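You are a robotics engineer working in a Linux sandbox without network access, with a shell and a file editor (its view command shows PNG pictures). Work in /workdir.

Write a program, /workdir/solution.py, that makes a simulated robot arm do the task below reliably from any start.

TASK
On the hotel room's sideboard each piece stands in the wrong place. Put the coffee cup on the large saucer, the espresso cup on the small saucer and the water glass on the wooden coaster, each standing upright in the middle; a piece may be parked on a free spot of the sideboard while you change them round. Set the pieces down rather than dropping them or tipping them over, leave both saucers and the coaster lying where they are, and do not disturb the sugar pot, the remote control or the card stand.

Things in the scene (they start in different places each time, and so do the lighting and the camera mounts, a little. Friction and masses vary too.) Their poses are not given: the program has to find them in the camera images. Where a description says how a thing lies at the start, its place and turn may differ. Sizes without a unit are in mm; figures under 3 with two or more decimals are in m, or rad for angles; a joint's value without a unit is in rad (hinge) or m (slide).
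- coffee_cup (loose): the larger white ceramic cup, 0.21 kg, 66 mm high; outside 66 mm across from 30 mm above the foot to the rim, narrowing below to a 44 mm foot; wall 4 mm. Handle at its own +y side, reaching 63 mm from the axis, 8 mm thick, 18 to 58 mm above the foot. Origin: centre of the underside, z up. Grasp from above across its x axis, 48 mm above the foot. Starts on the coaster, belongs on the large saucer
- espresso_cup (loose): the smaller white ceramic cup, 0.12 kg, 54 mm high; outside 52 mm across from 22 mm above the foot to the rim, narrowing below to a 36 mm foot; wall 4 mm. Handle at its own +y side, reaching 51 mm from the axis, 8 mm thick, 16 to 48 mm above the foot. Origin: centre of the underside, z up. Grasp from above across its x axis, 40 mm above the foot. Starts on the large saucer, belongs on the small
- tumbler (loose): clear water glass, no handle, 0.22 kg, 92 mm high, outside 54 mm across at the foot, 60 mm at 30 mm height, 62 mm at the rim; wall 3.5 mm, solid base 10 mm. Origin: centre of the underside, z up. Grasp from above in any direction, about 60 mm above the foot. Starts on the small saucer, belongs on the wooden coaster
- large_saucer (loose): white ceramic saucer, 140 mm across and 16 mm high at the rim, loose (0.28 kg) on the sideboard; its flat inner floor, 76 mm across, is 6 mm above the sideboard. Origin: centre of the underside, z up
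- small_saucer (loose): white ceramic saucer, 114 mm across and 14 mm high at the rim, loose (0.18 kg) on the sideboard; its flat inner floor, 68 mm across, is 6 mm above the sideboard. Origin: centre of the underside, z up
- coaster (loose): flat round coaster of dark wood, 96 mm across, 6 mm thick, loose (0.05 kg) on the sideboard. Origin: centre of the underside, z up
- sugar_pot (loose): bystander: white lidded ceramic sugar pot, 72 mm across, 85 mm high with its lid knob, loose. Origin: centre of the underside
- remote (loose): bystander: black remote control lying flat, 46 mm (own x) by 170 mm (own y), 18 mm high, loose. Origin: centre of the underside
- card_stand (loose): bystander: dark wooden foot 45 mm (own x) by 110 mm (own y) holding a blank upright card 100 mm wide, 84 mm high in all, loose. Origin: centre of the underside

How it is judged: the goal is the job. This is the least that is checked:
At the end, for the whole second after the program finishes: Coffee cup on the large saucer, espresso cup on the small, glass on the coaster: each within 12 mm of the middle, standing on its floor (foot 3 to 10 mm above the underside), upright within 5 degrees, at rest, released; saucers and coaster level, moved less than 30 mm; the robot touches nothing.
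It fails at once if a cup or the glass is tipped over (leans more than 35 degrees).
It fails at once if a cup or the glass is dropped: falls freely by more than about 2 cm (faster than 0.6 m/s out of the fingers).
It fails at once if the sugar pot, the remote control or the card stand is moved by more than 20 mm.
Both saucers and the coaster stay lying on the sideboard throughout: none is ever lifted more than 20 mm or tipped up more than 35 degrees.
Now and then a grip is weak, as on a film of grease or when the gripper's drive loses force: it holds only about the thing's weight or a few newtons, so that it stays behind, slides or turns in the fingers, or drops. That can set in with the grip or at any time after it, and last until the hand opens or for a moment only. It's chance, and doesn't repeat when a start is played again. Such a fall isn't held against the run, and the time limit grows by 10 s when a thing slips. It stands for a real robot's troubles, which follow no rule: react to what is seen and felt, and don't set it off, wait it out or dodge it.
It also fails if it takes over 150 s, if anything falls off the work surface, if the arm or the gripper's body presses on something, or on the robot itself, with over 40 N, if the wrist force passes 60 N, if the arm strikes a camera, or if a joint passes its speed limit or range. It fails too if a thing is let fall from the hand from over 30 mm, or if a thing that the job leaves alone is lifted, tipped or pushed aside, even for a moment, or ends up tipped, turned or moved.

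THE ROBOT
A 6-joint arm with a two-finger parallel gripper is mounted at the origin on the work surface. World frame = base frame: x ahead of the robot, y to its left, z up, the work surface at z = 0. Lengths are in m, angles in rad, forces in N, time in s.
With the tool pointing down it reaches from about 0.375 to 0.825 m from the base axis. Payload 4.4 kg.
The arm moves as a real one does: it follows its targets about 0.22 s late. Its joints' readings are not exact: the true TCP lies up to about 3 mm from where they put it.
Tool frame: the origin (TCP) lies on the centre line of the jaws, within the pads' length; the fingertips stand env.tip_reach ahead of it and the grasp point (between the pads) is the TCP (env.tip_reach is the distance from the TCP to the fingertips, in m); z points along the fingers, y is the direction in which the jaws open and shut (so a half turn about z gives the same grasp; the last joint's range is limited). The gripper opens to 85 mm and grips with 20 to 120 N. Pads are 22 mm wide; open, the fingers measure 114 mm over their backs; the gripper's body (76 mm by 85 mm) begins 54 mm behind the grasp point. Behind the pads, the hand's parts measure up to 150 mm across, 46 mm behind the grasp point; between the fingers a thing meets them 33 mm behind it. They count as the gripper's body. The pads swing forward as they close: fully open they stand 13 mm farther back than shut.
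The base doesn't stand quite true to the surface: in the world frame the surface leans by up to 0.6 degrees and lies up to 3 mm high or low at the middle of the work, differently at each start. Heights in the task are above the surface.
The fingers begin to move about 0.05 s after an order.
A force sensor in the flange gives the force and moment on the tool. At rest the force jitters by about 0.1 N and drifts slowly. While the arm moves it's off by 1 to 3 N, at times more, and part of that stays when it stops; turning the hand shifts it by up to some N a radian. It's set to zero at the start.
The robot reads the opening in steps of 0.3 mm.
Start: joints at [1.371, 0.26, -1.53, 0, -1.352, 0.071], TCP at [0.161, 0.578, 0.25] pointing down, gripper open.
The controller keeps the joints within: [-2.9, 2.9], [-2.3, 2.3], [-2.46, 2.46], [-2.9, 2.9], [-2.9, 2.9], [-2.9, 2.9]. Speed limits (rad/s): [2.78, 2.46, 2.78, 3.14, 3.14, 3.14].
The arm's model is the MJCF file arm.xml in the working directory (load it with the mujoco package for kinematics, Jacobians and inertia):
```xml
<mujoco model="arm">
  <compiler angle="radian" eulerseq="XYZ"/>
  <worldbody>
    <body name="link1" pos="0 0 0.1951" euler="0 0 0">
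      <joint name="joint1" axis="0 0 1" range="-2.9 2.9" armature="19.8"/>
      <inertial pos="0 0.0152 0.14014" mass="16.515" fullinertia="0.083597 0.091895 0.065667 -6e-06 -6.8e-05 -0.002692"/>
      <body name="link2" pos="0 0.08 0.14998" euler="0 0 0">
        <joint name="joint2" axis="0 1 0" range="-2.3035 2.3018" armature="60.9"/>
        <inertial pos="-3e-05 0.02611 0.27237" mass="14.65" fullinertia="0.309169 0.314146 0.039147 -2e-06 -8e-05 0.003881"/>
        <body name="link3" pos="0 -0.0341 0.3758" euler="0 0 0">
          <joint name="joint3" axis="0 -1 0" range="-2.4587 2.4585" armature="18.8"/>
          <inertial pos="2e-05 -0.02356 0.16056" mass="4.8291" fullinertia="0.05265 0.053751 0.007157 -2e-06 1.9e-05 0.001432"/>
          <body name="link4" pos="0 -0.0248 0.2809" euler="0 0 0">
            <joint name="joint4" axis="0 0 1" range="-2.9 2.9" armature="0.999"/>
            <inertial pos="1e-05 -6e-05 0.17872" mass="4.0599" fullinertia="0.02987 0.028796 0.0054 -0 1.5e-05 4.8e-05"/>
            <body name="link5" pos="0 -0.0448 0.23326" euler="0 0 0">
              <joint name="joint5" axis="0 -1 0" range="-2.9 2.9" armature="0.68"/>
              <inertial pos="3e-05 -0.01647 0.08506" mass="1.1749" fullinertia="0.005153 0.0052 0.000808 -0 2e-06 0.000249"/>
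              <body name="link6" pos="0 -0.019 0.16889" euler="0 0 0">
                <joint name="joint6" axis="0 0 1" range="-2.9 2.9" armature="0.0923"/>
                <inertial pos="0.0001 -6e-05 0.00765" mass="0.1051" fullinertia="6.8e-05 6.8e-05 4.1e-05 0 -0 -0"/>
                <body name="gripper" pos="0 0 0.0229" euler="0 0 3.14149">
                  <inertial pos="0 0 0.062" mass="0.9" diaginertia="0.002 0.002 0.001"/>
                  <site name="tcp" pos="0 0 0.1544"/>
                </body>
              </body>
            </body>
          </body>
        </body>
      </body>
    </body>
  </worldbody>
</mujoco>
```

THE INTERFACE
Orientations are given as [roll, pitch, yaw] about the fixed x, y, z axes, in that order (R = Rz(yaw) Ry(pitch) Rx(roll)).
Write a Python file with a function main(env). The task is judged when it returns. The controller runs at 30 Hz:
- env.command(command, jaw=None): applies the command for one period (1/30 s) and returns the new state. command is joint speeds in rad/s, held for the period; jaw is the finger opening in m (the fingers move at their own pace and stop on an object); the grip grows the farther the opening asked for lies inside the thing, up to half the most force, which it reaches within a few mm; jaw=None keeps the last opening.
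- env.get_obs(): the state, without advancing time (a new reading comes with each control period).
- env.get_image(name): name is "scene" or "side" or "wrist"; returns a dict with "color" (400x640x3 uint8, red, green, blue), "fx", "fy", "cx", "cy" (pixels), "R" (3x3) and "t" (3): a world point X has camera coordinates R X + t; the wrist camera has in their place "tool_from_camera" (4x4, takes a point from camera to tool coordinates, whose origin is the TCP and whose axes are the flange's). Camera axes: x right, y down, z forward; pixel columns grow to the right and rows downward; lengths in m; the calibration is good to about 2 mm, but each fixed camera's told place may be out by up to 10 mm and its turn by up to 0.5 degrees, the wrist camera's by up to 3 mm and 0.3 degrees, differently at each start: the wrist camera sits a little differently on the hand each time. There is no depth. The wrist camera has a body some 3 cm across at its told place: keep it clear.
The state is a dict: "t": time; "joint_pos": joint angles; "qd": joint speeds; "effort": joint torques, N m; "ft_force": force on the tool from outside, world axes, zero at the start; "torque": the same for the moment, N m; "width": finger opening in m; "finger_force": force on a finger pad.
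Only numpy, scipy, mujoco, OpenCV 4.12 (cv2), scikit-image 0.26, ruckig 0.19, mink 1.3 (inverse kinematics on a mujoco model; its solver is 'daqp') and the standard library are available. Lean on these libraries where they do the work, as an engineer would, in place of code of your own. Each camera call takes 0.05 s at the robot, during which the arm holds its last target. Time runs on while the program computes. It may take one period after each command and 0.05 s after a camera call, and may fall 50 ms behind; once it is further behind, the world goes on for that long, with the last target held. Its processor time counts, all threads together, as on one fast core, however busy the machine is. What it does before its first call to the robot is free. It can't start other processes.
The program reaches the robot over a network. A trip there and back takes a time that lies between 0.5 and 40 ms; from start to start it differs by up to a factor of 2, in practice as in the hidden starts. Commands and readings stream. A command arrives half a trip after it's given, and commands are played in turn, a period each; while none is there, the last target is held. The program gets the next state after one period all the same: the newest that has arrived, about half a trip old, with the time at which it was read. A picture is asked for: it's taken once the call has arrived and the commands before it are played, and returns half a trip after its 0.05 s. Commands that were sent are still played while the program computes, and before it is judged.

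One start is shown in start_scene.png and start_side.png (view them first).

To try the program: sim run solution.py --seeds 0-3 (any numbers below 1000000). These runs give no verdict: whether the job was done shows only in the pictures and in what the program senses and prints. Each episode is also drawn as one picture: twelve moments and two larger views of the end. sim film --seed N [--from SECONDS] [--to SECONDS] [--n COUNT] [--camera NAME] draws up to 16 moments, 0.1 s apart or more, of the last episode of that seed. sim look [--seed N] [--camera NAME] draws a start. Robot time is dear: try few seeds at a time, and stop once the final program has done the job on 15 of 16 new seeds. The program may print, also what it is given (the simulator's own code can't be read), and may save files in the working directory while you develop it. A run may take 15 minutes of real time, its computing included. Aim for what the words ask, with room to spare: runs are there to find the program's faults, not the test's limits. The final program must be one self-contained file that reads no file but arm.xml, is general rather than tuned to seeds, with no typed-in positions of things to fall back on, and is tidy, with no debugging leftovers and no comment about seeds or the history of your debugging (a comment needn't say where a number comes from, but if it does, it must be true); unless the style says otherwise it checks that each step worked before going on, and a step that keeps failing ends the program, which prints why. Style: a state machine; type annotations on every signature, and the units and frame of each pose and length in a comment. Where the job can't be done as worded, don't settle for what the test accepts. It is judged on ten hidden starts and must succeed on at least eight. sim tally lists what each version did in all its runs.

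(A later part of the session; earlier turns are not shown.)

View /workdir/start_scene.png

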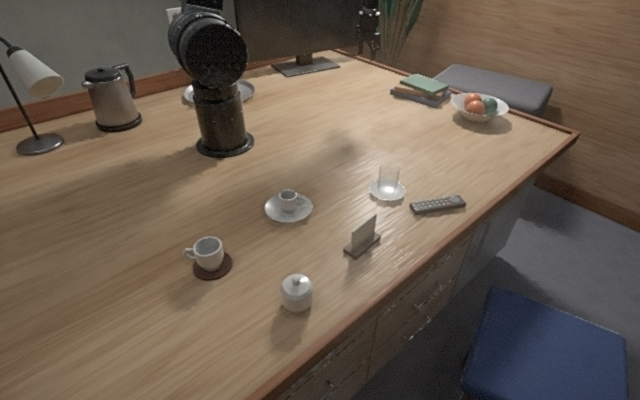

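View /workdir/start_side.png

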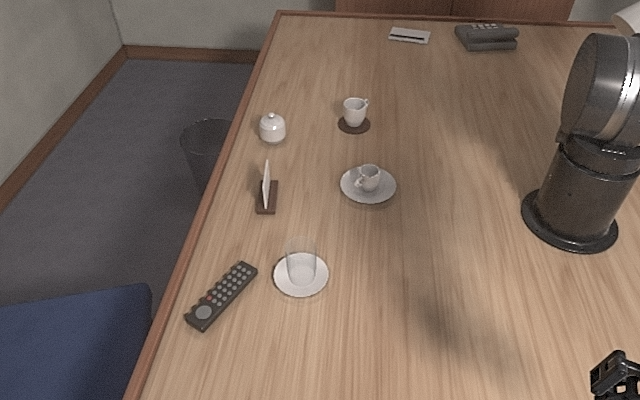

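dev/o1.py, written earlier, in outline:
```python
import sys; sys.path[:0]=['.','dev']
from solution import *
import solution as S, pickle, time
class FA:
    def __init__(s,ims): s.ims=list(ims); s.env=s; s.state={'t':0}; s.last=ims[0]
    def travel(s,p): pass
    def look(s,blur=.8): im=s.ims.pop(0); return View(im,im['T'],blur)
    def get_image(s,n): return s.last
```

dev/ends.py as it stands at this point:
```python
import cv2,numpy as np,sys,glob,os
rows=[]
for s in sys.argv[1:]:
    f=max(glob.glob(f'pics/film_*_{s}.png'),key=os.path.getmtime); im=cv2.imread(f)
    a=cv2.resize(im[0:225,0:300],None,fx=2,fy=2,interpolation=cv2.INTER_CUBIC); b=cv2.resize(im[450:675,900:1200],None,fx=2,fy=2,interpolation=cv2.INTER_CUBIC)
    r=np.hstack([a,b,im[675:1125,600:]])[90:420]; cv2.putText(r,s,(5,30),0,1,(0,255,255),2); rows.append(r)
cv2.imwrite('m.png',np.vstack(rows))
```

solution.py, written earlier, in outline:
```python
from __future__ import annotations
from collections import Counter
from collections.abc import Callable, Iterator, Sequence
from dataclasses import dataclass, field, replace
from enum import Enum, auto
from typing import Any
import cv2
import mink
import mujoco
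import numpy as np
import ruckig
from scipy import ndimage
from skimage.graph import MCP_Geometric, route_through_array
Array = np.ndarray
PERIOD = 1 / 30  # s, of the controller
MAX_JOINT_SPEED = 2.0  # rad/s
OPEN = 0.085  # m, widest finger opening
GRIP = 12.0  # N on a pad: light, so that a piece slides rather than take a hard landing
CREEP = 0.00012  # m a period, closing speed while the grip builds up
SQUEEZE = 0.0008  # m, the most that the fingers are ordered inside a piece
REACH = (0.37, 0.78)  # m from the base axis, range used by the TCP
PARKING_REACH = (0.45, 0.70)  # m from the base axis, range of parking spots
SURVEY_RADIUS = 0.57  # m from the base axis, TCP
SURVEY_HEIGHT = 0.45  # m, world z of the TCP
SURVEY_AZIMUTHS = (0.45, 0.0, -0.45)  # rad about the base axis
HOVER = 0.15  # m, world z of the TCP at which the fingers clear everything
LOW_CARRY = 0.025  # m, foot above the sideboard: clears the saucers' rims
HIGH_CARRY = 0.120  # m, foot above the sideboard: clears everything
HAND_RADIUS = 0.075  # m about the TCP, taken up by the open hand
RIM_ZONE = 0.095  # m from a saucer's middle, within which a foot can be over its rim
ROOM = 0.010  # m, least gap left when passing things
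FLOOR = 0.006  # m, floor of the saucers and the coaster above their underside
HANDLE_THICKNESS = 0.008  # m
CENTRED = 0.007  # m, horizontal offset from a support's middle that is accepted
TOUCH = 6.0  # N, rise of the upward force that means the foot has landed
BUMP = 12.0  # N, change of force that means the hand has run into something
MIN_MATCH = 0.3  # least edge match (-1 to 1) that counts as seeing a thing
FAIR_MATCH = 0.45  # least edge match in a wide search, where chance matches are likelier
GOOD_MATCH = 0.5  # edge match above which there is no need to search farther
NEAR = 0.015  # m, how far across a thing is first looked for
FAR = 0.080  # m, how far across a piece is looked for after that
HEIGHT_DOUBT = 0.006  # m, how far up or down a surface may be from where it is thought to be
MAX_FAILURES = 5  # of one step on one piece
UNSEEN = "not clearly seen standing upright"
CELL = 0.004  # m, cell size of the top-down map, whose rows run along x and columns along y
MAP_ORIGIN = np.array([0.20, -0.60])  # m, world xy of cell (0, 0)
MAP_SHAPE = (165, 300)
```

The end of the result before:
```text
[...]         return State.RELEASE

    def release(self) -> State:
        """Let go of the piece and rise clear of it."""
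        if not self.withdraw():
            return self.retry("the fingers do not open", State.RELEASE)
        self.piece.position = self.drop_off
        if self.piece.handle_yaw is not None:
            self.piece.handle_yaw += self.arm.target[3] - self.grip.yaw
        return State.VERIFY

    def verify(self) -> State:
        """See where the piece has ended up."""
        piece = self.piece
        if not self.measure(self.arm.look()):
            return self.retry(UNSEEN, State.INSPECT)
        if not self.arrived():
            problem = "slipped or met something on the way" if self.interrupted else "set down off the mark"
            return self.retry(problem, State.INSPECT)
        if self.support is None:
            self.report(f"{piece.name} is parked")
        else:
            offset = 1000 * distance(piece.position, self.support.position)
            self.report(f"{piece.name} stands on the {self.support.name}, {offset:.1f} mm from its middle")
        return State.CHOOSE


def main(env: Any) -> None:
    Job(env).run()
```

```bash
cd /workdir && cat dev/o11.py; echo ------; cat dev/o12.py; ls data | head -50
```

```text
import sys; sys.path[:0]=['.','dev']
from o1 import *
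out=[]
for tag in (4815151,5340296,5510298,5940149):
    D=pickle.load(open(f'data/v{tag}.pkl','rb')); j=job(D['w']); j.survey(); row=[]
    px=lambda p:tuple(np.rint((p[:2]-MAP_ORIGIN)/CELL*3+1).astype(int)[::-1].tolist())
    im=np.zeros((*MAP_SHAPE,3),np.float32); n=0
    for w in D['w']:
        v=View(w,w['T'],1); m=v.top_down(v.usable)[...,None]>.99; im+=m*np.dstack([v.top_down(w['color'][...,c]) for c in (2,1,0)]); n=n+m
    im=cv2.resize((im/np.maximum(n,1)).astype(np.uint8),None,fx=3,fy=3,interpolation=cv2.INTER_CUBIC)
    cv2.drawContours(im,cv2.findContours(cv2.resize((j.bystander_gap==0).astype(np.uint8),None,fx=3,fy=3,interpolation=0),1,1)[0],-1,(0,0,255),1)
    for q in j.supports: cv2.circle(im,px(q.position),int(.063/CELL*3),(255,0,0),1)
    for k in range(4):
        j.choose(); j.plan_route(); cv2.polylines(im,[np.array([px(p) for p in j.route])],False,[(0,160,0),(0,120,255),(255,0,255),(200,200,0)][k],1); j.piece.position=j.destination; row.append(j.carry_height)
    print(tag,row); out.append(im)
cv2.imwrite('m.png',np.vstack([np.hstack(out[:2]),np.hstack(out[2:])]))
------
import sys,glob; sys.path[:0]=['.','dev']
from o1 import *
out=[]
for f in sorted(glob.glob('data/v*.pkl')):
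    D=pickle.load(open(f,'rb')); im=np.zeros((*MAP_SHAPE,3),np.float32); n=0; a=0;b=0
    for w in D['w']:
        v=View(w,w['T'],1.2); m=v.top_down(v.usable)>.99; im+=m[...,None]*np.dstack([v.top_down(w['color'][...,c]) for c in (2,1,0)]); n=n+m
        W,B=v.top_down(v.warmth),v.top_down(v.brightness); W0,B0=np.median(W[m]),np.median(B[m])
        a=a+m*((W<.55*W0)|(B<B0+np.log(.55)))
        b=b+m*((W<.55*W0)|((B<B0+np.log(.72))&((W-W0)+.35*(B-B0)<-.12)))
    im=cv2.resize((im/np.maximum(n,1)[...,None]).astype(np.uint8),None,fx=2,fy=2,interpolation=cv2.INTER_CUBIC)
    for c,col in ((a,(0,0,255)),(b,(0,255,0))):
        o=ndimage.binary_opening(ndimage.binary_closing((c>.6*n)&(n>0)))
        cv2.drawContours(im,cv2.findContours(cv2.resize(o.astype(np.uint8),None,fx=2,fy=2,interpolation=0),1,1)[0],-1,col,1)
    out.append(im[70:])
cv2.imwrite('m.png',np.vstack([np.hstack(out[i:i+3]) for i in range(0,15,3)]))
c5.pkl
c6.pkl
c7.pkl
c8.pkl
c9.pkl
cal.pkl
r339587.pkl
r339587_00.pkl
r339587_01.pkl
r339587_02.pkl
r339587_03.pkl
r339587_04.pkl
r339587_05.pkl
r359953.pkl
r359953_00.pkl
r359953_01.pkl
r361842.pkl
r361842_00.pkl
r361842_01.pkl
r361842_02.pkl
r370834.pkl
r370834_00.pkl
r370834_01.pkl
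r370834_02.pkl
r375096.pkl
r375096_00.pkl
r375096_01.pkl
r375096_02.pkl
r376380.pkl
r376380_00.pkl
r376380_01.pkl
r376380_02.pkl
r386048.pkl
r386048_00.pkl
r386048_01.pkl
r386048_02.pkl
r386048_03.pkl
r386048_04.pkl
rsalv.pkl
s1.pkl
s2.pkl
s3.pkl
s4.pkl
v4665216.pkl
v4670125.pkl
v4705322.pkl
v4815151.pkl
v4825038.pkl
v4920268.pkl
v5155076.pkl
```

```bash
cd /workdir && cat > dev/o13.py <<'E'
import sys,glob; sys.path[:0]=['.','dev']
from o1 import *
import solution as S
def fuller(views,supports):
    sightings, covered = np.zeros(MAP_SHAPE), np.zeros(MAP_SHAPE)
    for view in views:
        m = view.top_down(view.usable) > 0.99
        W,B = view.top_down(view.warmth), view.top_down(view.brightness); W0,B0=np.median(W[m]),np.median(B[m])
        sightings += m
        covered += m*((W<.55*W0)|(B<B0+np.log(.55))|((B<B0+np.log(.72))&((W-W0)+.35*(B-B0)<-.12)))
    occupied = (covered > 0.6 * sightings) & (sightings > 0)
    near = np.zeros(MAP_SHAPE, bool)
    for s in supports:
        gap = distance(MAP_XY, s.position) - s.rim.radius
        occupied &= gap > 0.01; near |= gap < 0.04
    labels, count = ndimage.label(ndimage.binary_opening(ndimage.binary_closing(occupied)))
    blobs = np.arange(1, count + 1)
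    by = np.isin(labels, blobs[ndimage.mean(near, labels, blobs) < 0.6])
    return CELL * ndimage.distance_transform_edt(~by)
for f in sorted(glob.glob('data/v*.pkl')):
    D=pickle.load(open(f,'rb')); j=job(D['w']); j.survey()
    g=fuller([View(w,w['T'],1.2) for w in D['w']],j.supports); row=[]
    for k in range(4):
        j.choose(); j.plan_route()
        row.append('%s own %3.0f full %3.0f'%('L' if j.carry_height==LOW_CARRY else 'H',1000*(at_points(j.bystander_gap,j.route).min()-j.piece.sweep),1000*(at_points(g,j.route).min()-j.piece.sweep)))
        j.piece.position=j.destination
    print(f[5:],' | '.join(row))
E
python dev/o13.py
```

```text
v4665216.pkl L own 175 full 167 | L own  74 full  73 | L own  46 full  32 | L own  71 full  70
v4670125.pkl L own  74 full 235 | L own  87 full  83 | L own 102 full 242 | L own  80 full 244
v4705322.pkl L own 210 full 211 | L own 103 full 172 | L own  67 full  59 | L own  80 full  53
v4815151.pkl L own  86 full  86 | L own  -3 full  -7 | L own  12 full   8 | L own  97 full  96
v4825038.pkl L own  43 full  43 | L own  68 full 147 | L own 110 full 110 | L own  43 full  43
v4920268.pkl L own  61 full  58 | L own 139 full 159 | L own  50 full  50 | L own  61 full  58
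v5155076.pkl L own 105 full  97 | L own  79 full 143 | L own 129 full 129 | L own 105 full 104
v5340296.pkl L own 130 full 128 | L own  75 full  71 | L own   8 full  86 | L own  -7 full 132
v5510267.pkl L own 136 full 132 | L own  30 full  28 | L own  45 full  43 | L own  78 full 179
v5510298.pkl L own 136 full 109 | L own 110 full  94 | L own  17 full 109 | L own   2 full 108
v5675026.pkl L own  91 full  91 | L own  26 full  25 | L own 119 full 117 | L own 147 full 147
v5860332.pkl L own  32 full  32 | L own  66 full  65 | L own 115 full 115 | L own  32 full  32
v5940149.pkl L own  60 full  58 | L own  68 full  65 | L own 137 full 137 | L own  69 full 172
v5995064.pkl L own  79 full  79 | L own  81 full  81 | L own  49 full  49 | L own  34 full  34
v6295150.pkl L own  51 full  51 | L own  61 full  61 | L own 112 full 179 | L own  55 full  52
```

```bash
cd /workdir && sim run solution.py --seeds 306-310 2>&1 | tail -70 && python dev/ends.py 306 307 308 309 310
```

```text
seed 306: ran (85.48 s, 1.39 s of it while the program computed)
  peaks (forces smoothed over 0.04 s; joint_speed as a share of its limit): {'wrist_N': 17.84, 'joint_speed': 0.56}
  printed:
     22.5 s  espresso cup is parked
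     41.4 s  coffee cup stands on the large saucer, 0.7 mm from its middle
     67.0 s  glass stands on the coaster, 3.2 mm from its middle
     84.2 s  espresso cup stands on the small saucer, 1.1 mm from its middle
     84.2 s  all three pieces are in place
seed 307: ran (75.65 s, 1.27 s of it while the program computed)
  peaks (forces smoothed over 0.04 s; joint_speed as a share of its limit): {'wrist_N': 19.38, 'joint_speed': 0.54}
  printed:
     23.4 s  espresso cup is parked
     42.1 s  coffee cup stands on the large saucer, 1.0 mm from its middle
     57.8 s  glass stands on the coaster, 0.0 mm from its middle
     74.3 s  espresso cup stands on the small saucer, 1.6 mm from its middle
     74.3 s  all three pieces are in place
seed 308: ran (81.7 s, 1.52 s of it while the program computed)
  peaks (forces smoothed over 0.04 s; joint_speed as a share of its limit): {'wrist_N': 19.58, 'joint_speed': 0.54}
  printed:
     22.8 s  espresso cup is parked
     42.6 s  coffee cup stands on the large saucer, 1.1 mm from its middle
     63.2 s  glass stands on the coaster, 0.7 mm from its middle
     80.4 s  espresso cup stands on the small saucer, 0.7 mm from its middle
     80.4 s  all three pieces are in place
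seed 309: ran (78.73 s, 1.37 s of it while the program computed)
  peaks (forces smoothed over 0.04 s; joint_speed as a share of its limit): {'wrist_N': 25.41, 'joint_speed': 0.6}
  printed:
     26.9 s  espresso cup is parked
     44.3 s  coffee cup stands on the large saucer, 1.0 mm from its middle
     59.9 s  glass stands on the coaster, 1.4 mm from its middle
     77.4 s  espresso cup stands on the small saucer, 0.5 mm from its middle
     77.4 s  all three pieces are in place
seed 310: ran (79.25 s, 1.23 s of it while the program computed)
  peaks (forces smoothed over 0.04 s; joint_speed as a share of its limit): {'wrist_N': 22.18, 'joint_speed': 0.57}
  printed:
     22.1 s  espresso cup is parked
     41.1 s  coffee cup stands on the large saucer, 2.2 mm from its middle
     61.1 s  glass stands on the coaster, 0.7 mm from its middle
     77.9 s  espresso cup stands on the small saucer, 1.5 mm from its middle
     77.9 s  all three pieces are in place
seed 306 drawn, picture: /workdir/pics/film_63_306.png
seed 307 drawn, picture: /workdir/pics/film_63_307.png
seed 308 drawn, picture: /workdir/pics/film_63_308.png
seed 309 drawn, picture: /workdir/pics/film_63_309.png
seed 310 drawn, picture: /workdir/pics/film_63_310.png
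5 run
```

View /workdir/m.png

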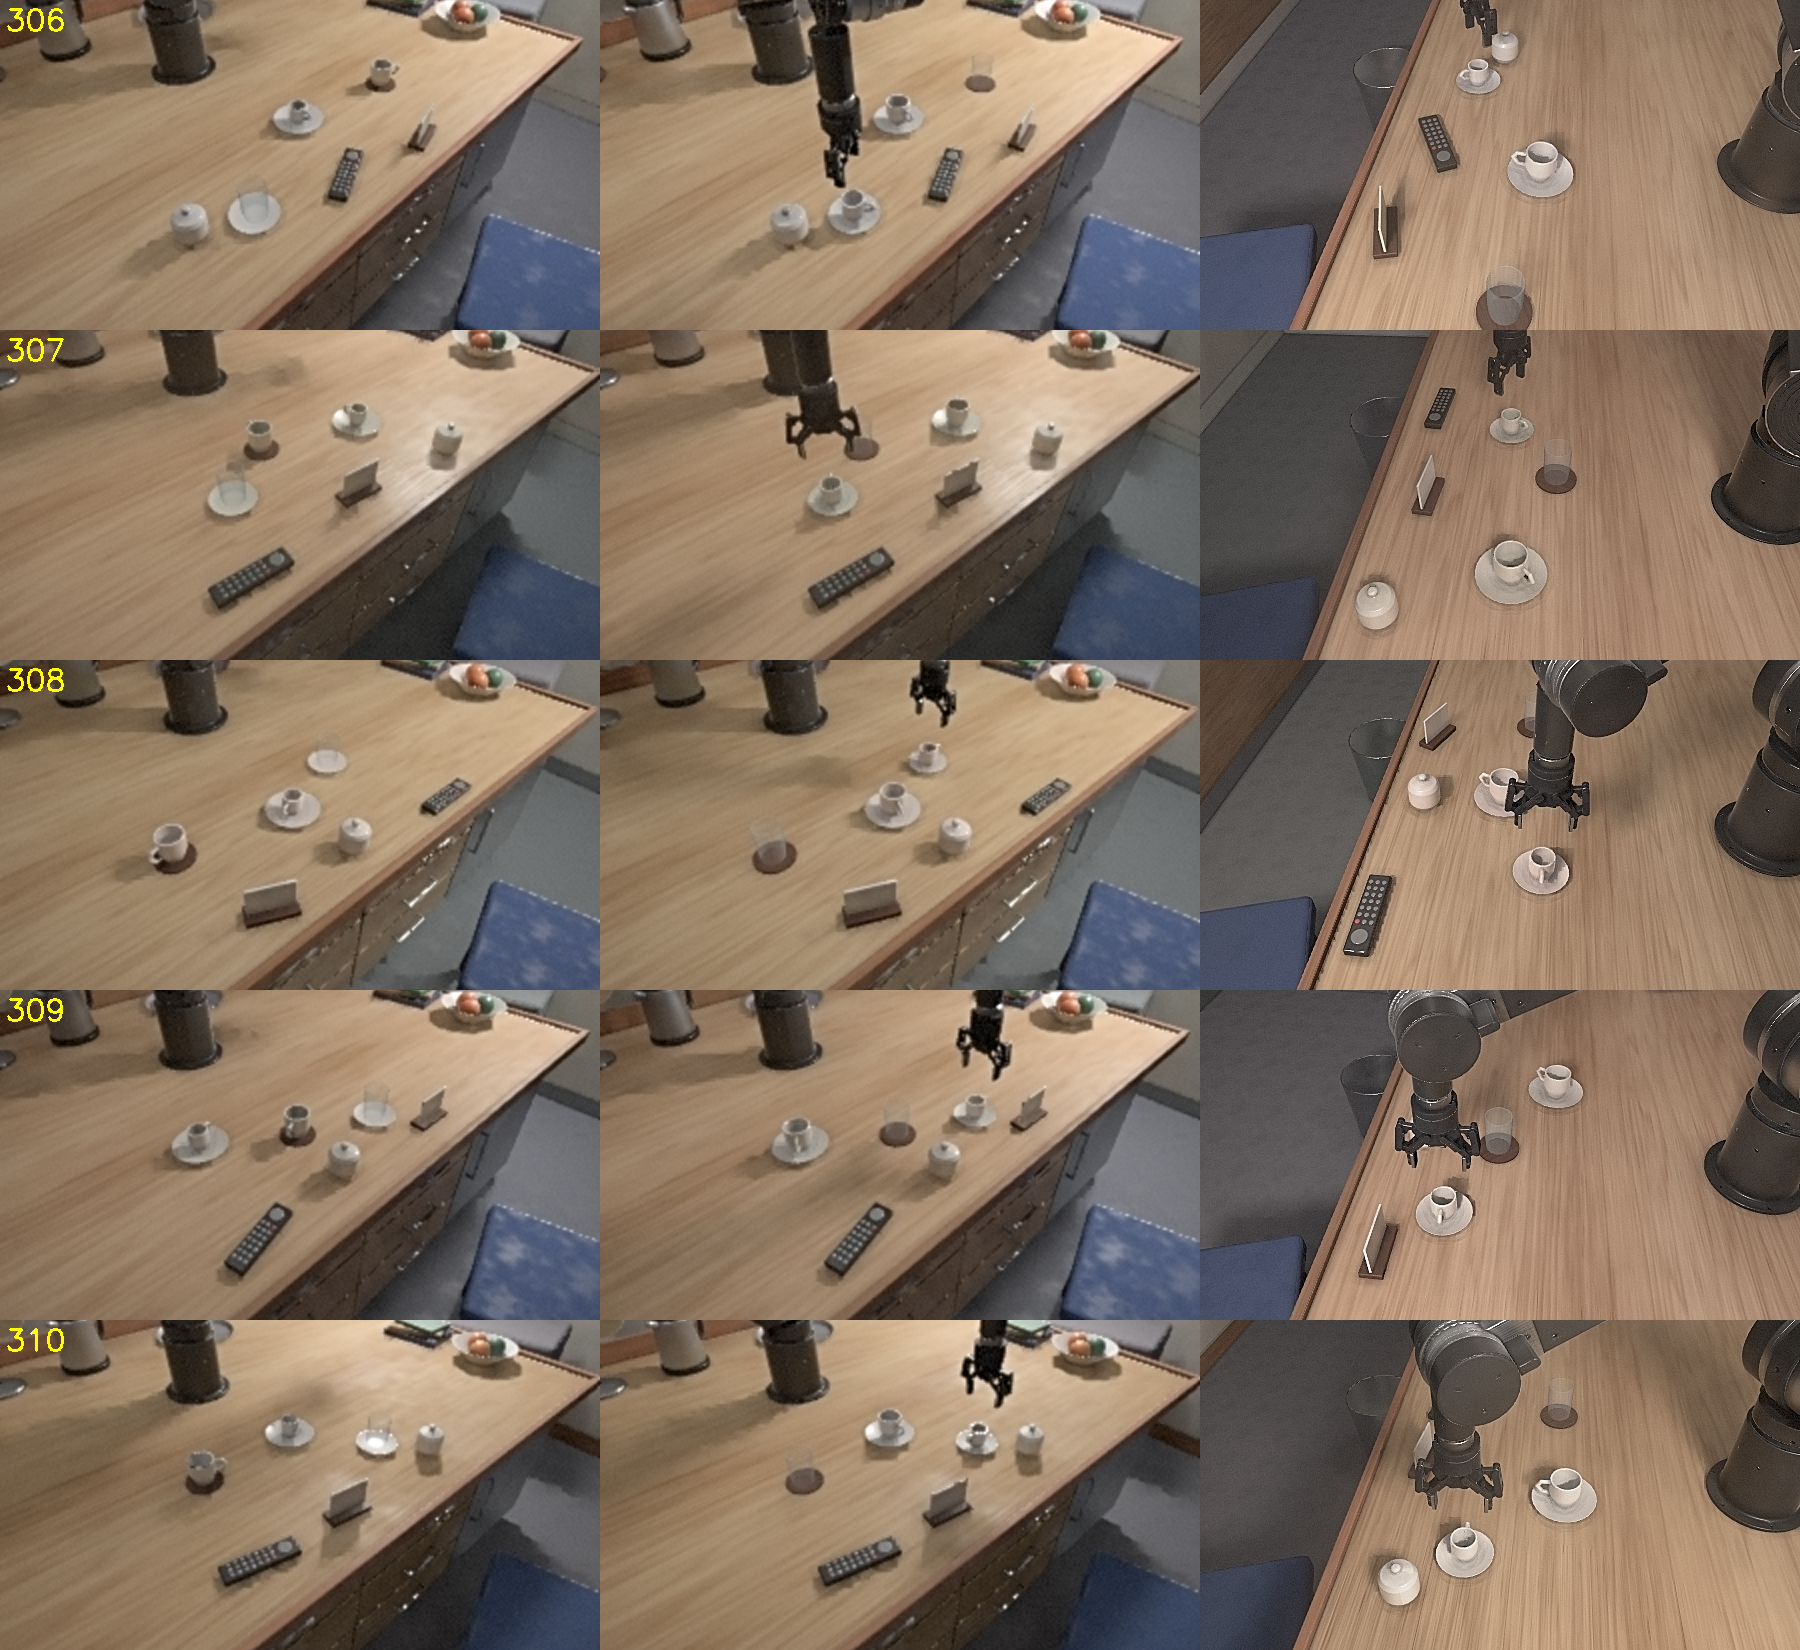

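```bash
cd /workdir && sim run solution.py --seeds 311-315 2>&1 | tail -70 && python dev/ends.py 311 312 313 314 315
```

```text
seed 311: ran (84.74 s, 1.35 s of it while the program computed)
  peaks (forces smoothed over 0.04 s; joint_speed as a share of its limit): {'wrist_N': 19.6, 'joint_speed': 0.57}
  printed:
     25.3 s  espresso cup is parked
     44.4 s  coffee cup stands on the large saucer, 2.5 mm from its middle
     67.3 s  glass stands on the coaster, 2.1 mm from its middle
     83.4 s  espresso cup stands on the small saucer, 2.2 mm from its middle
     83.4 s  all three pieces are in place
seed 312: ran (84.98 s, 1.33 s of it while the program computed)
  peaks (forces smoothed over 0.04 s; joint_speed as a share of its limit): {'wrist_N': 17.14, 'joint_speed': 0.57}
  printed:
     24.5 s  espresso cup is parked
     43.6 s  coffee cup stands on the large saucer, 2.5 mm from its middle
     62.1 s  glass stands on the coaster, 1.8 mm from its middle
     83.7 s  espresso cup stands on the small saucer, 2.1 mm from its middle
     83.7 s  all three pieces are in place
seed 313: ran (79.62 s, 1.32 s of it while the program computed)
  peaks (forces smoothed over 0.04 s; joint_speed as a share of its limit): {'wrist_N': 20.52, 'joint_speed': 0.57}
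  printed:
     21.7 s  espresso cup is parked
     39.9 s  coffee cup stands on the large saucer, 2.2 mm from its middle
     62.6 s  glass stands on the coaster, 1.6 mm from its middle
     78.3 s  espresso cup stands on the small saucer, 1.1 mm from its middle
     78.3 s  all three pieces are in place
seed 314: ran (82.14 s, 1.48 s of it while the program computed)
  peaks (forces smoothed over 0.04 s; joint_speed as a share of its limit): {'wrist_N': 23.87, 'joint_speed': 0.56}
  printed:
     23.6 s  espresso cup is parked
     45.9 s  coffee cup stands on the large saucer, 1.0 mm from its middle
     63.7 s  glass stands on the coaster, 1.6 mm from its middle
     80.8 s  espresso cup stands on the small saucer, 0.5 mm from its middle
     80.8 s  all three pieces are in place
seed 315: ran (88.88 s, 1.31 s of it while the program computed)
  peaks (forces smoothed over 0.04 s; joint_speed as a share of its limit): {'wrist_N': 27.3, 'joint_speed': 0.45}
  printed:
     24.5 s  espresso cup is parked
     46.4 s  coffee cup stands on the large saucer, 2.7 mm from its middle
     69.8 s  glass stands on the coaster, 0.5 mm from its middle
     87.6 s  espresso cup stands on the small saucer, 3.0 mm from its middle
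     87.6 s  all three pieces are in place
seed 311 drawn, picture: /workdir/pics/film_68_311.png
seed 312 drawn, picture: /workdir/pics/film_68_312.png
seed 313 drawn, picture: /workdir/pics/film_68_313.png
seed 314 drawn, picture: /workdir/pics/film_68_314.png
seed 315 drawn, picture: /workdir/pics/film_68_315.png
5 run
```

View /workdir/m.png

```bash
cd /workdir && sim tally && md5sum solution.py && grep -n -i -E "seed|debug|DBG|open\(|pickle" solution.py
```

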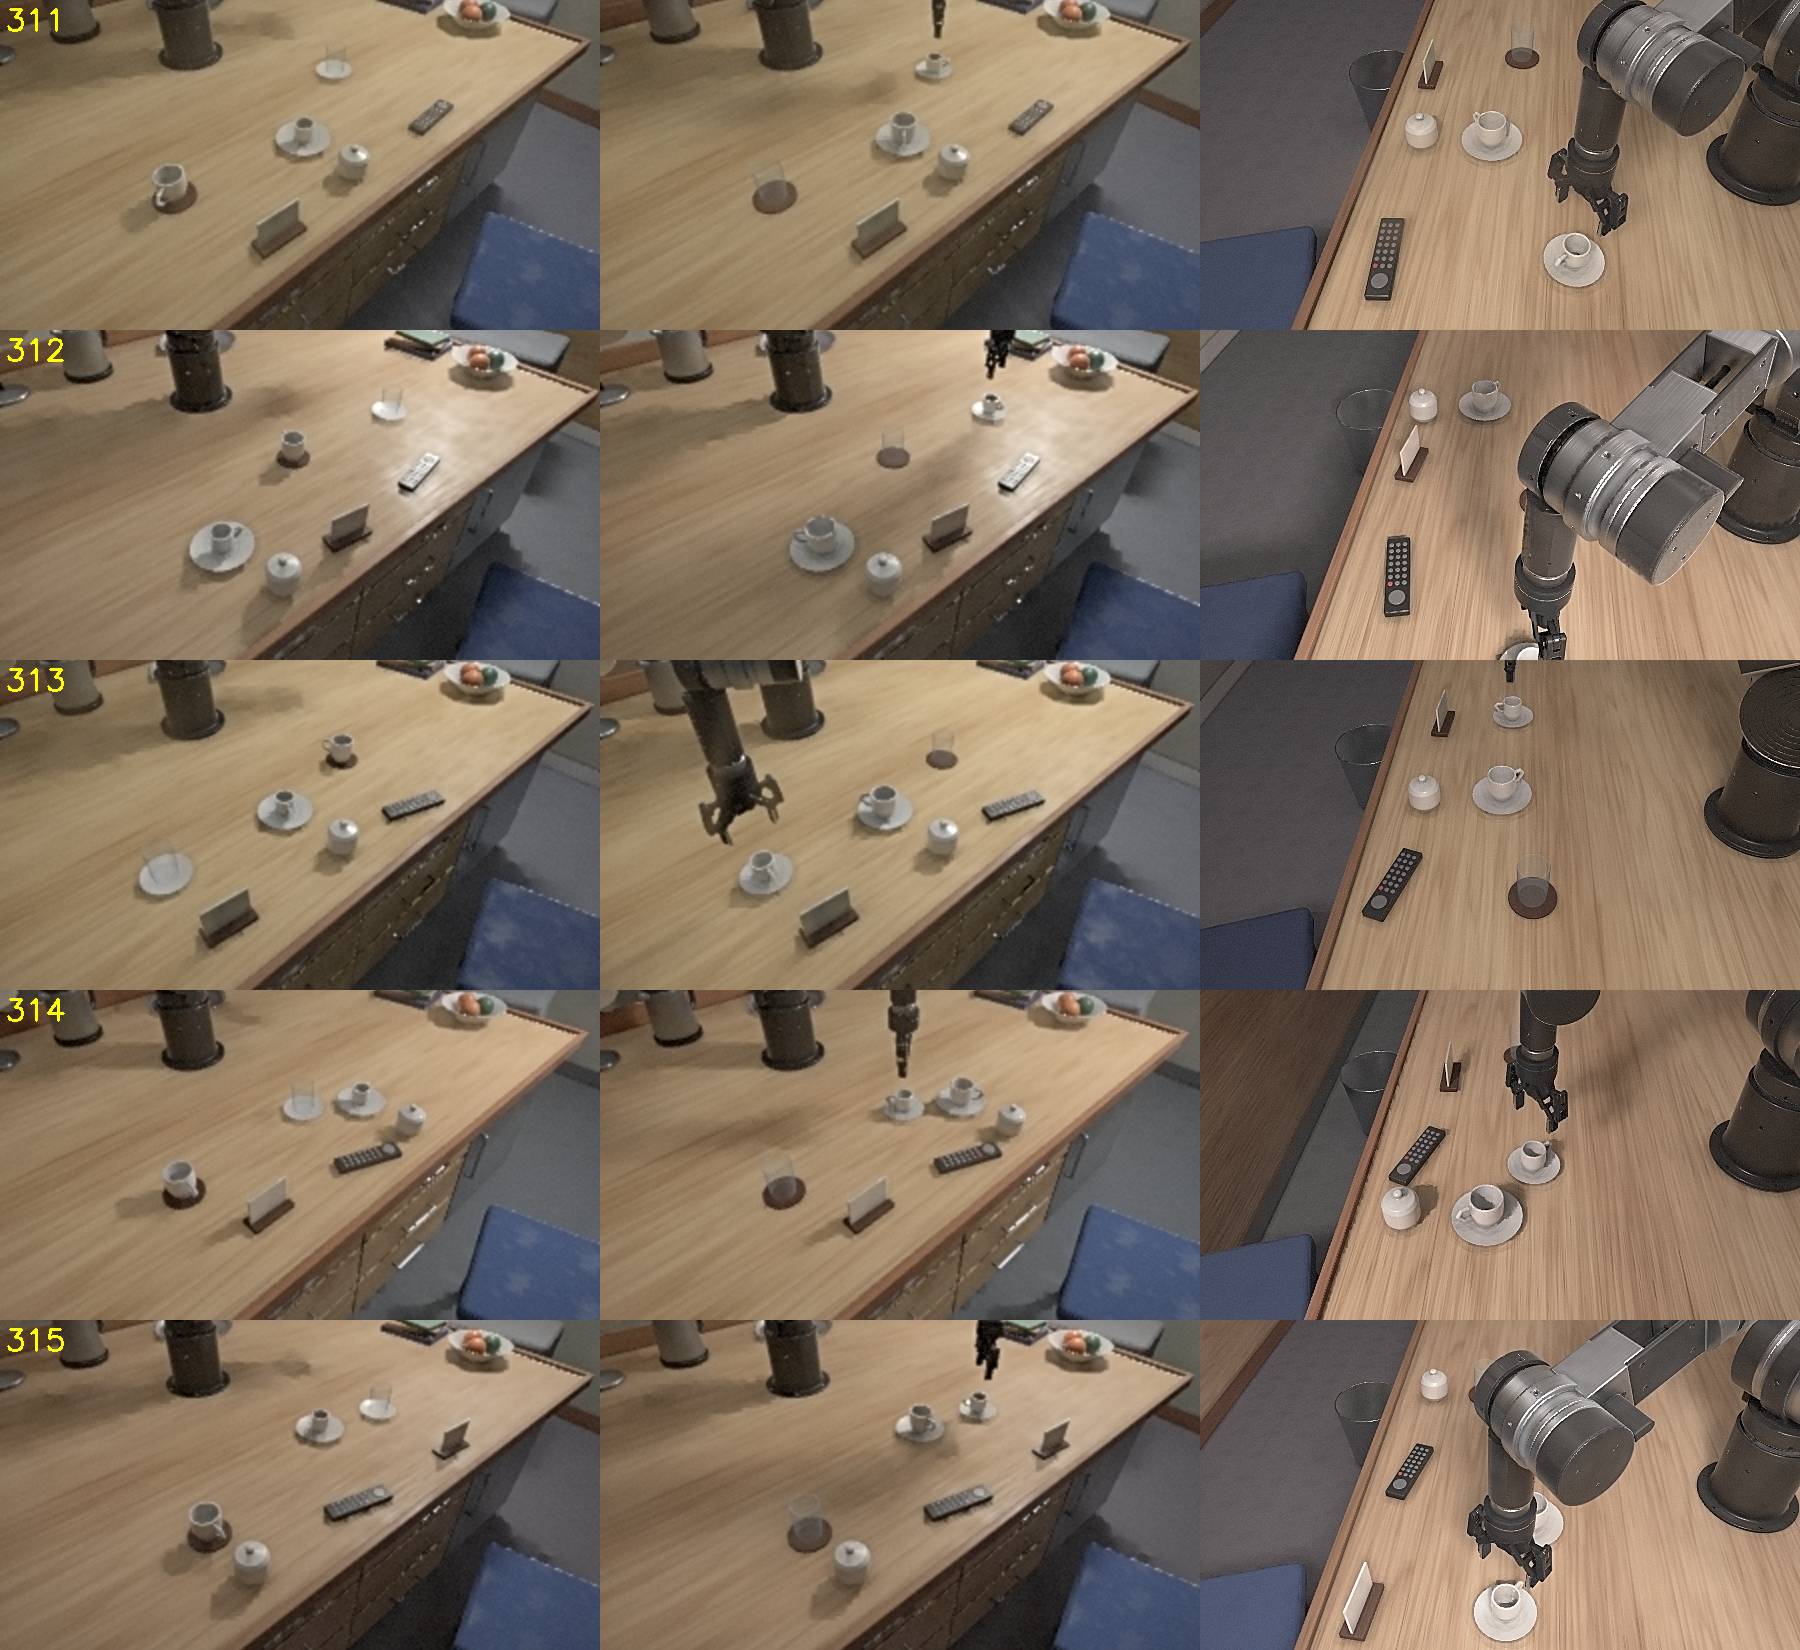

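```text
versions 1-6: 13 runs
version 7, dev/run.py: 1 runs, on seeds 5; peak wrist force 32 N, highest fall 0 mm, largest shift of a thing to be left alone 0 mm
version 8, dev/run.py: 2 runs, on seeds 6-7; peak wrist force 28 N, highest fall 0 mm, largest shift of a thing to be left alone 0 mm
version 9, dev/run.py: 1 runs, on seeds 8; peak wrist force 26 N, highest fall 55 mm, largest shift of a thing to be left alone 7 mm
version 10, dev/run.py: 1 runs, on seeds 8; peak wrist force 30 N, highest fall 4 mm, largest shift of a thing to be left alone 1 mm
version 11, solution.py: 4 runs, on seeds 100-103; peak wrist force 26 N, highest fall 0 mm, largest shift of a thing to be left alone 0 mm
version 12, dev/run.py: 1 runs, on seeds 9; peak wrist force 8 N, highest fall 2 mm, largest shift of a thing to be left alone 0 mm
version 13, dev/run.py: 1 runs, on seeds 9; peak wrist force 9 N, highest fall 1 mm, largest shift of a thing to be left alone 2 mm
version 14, dev/run.py: 1 runs, on seeds 9; peak wrist force 16 N, highest fall 1 mm, largest shift of a thing to be left alone 1 mm
version 15, solution.py: 10 runs, on seeds 200-209; peak wrist force 27 N, highest fall 0 mm, largest shift of a thing to be left alone 0 mm
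version 16, dev/run.py: 2 runs, on seeds 206,208; peak wrist force 21 N, highest fall 0 mm, largest shift of a thing to be left alone 0 mm
version 17, solution.py as it stands: 16 runs, on seeds 300-315; peak wrist force 27 N, highest fall 0 mm, largest shift of a thing to be left alone 0 mm
version 18, dev/run.py: 15 runs, on seeds 203,206,304,400-411; peak wrist force 2 N, highest fall 0 mm, largest shift of a thing to be left alone 0 mm
b4e3cc260af7e52f7c57665b3fcd6861  solution.py
```

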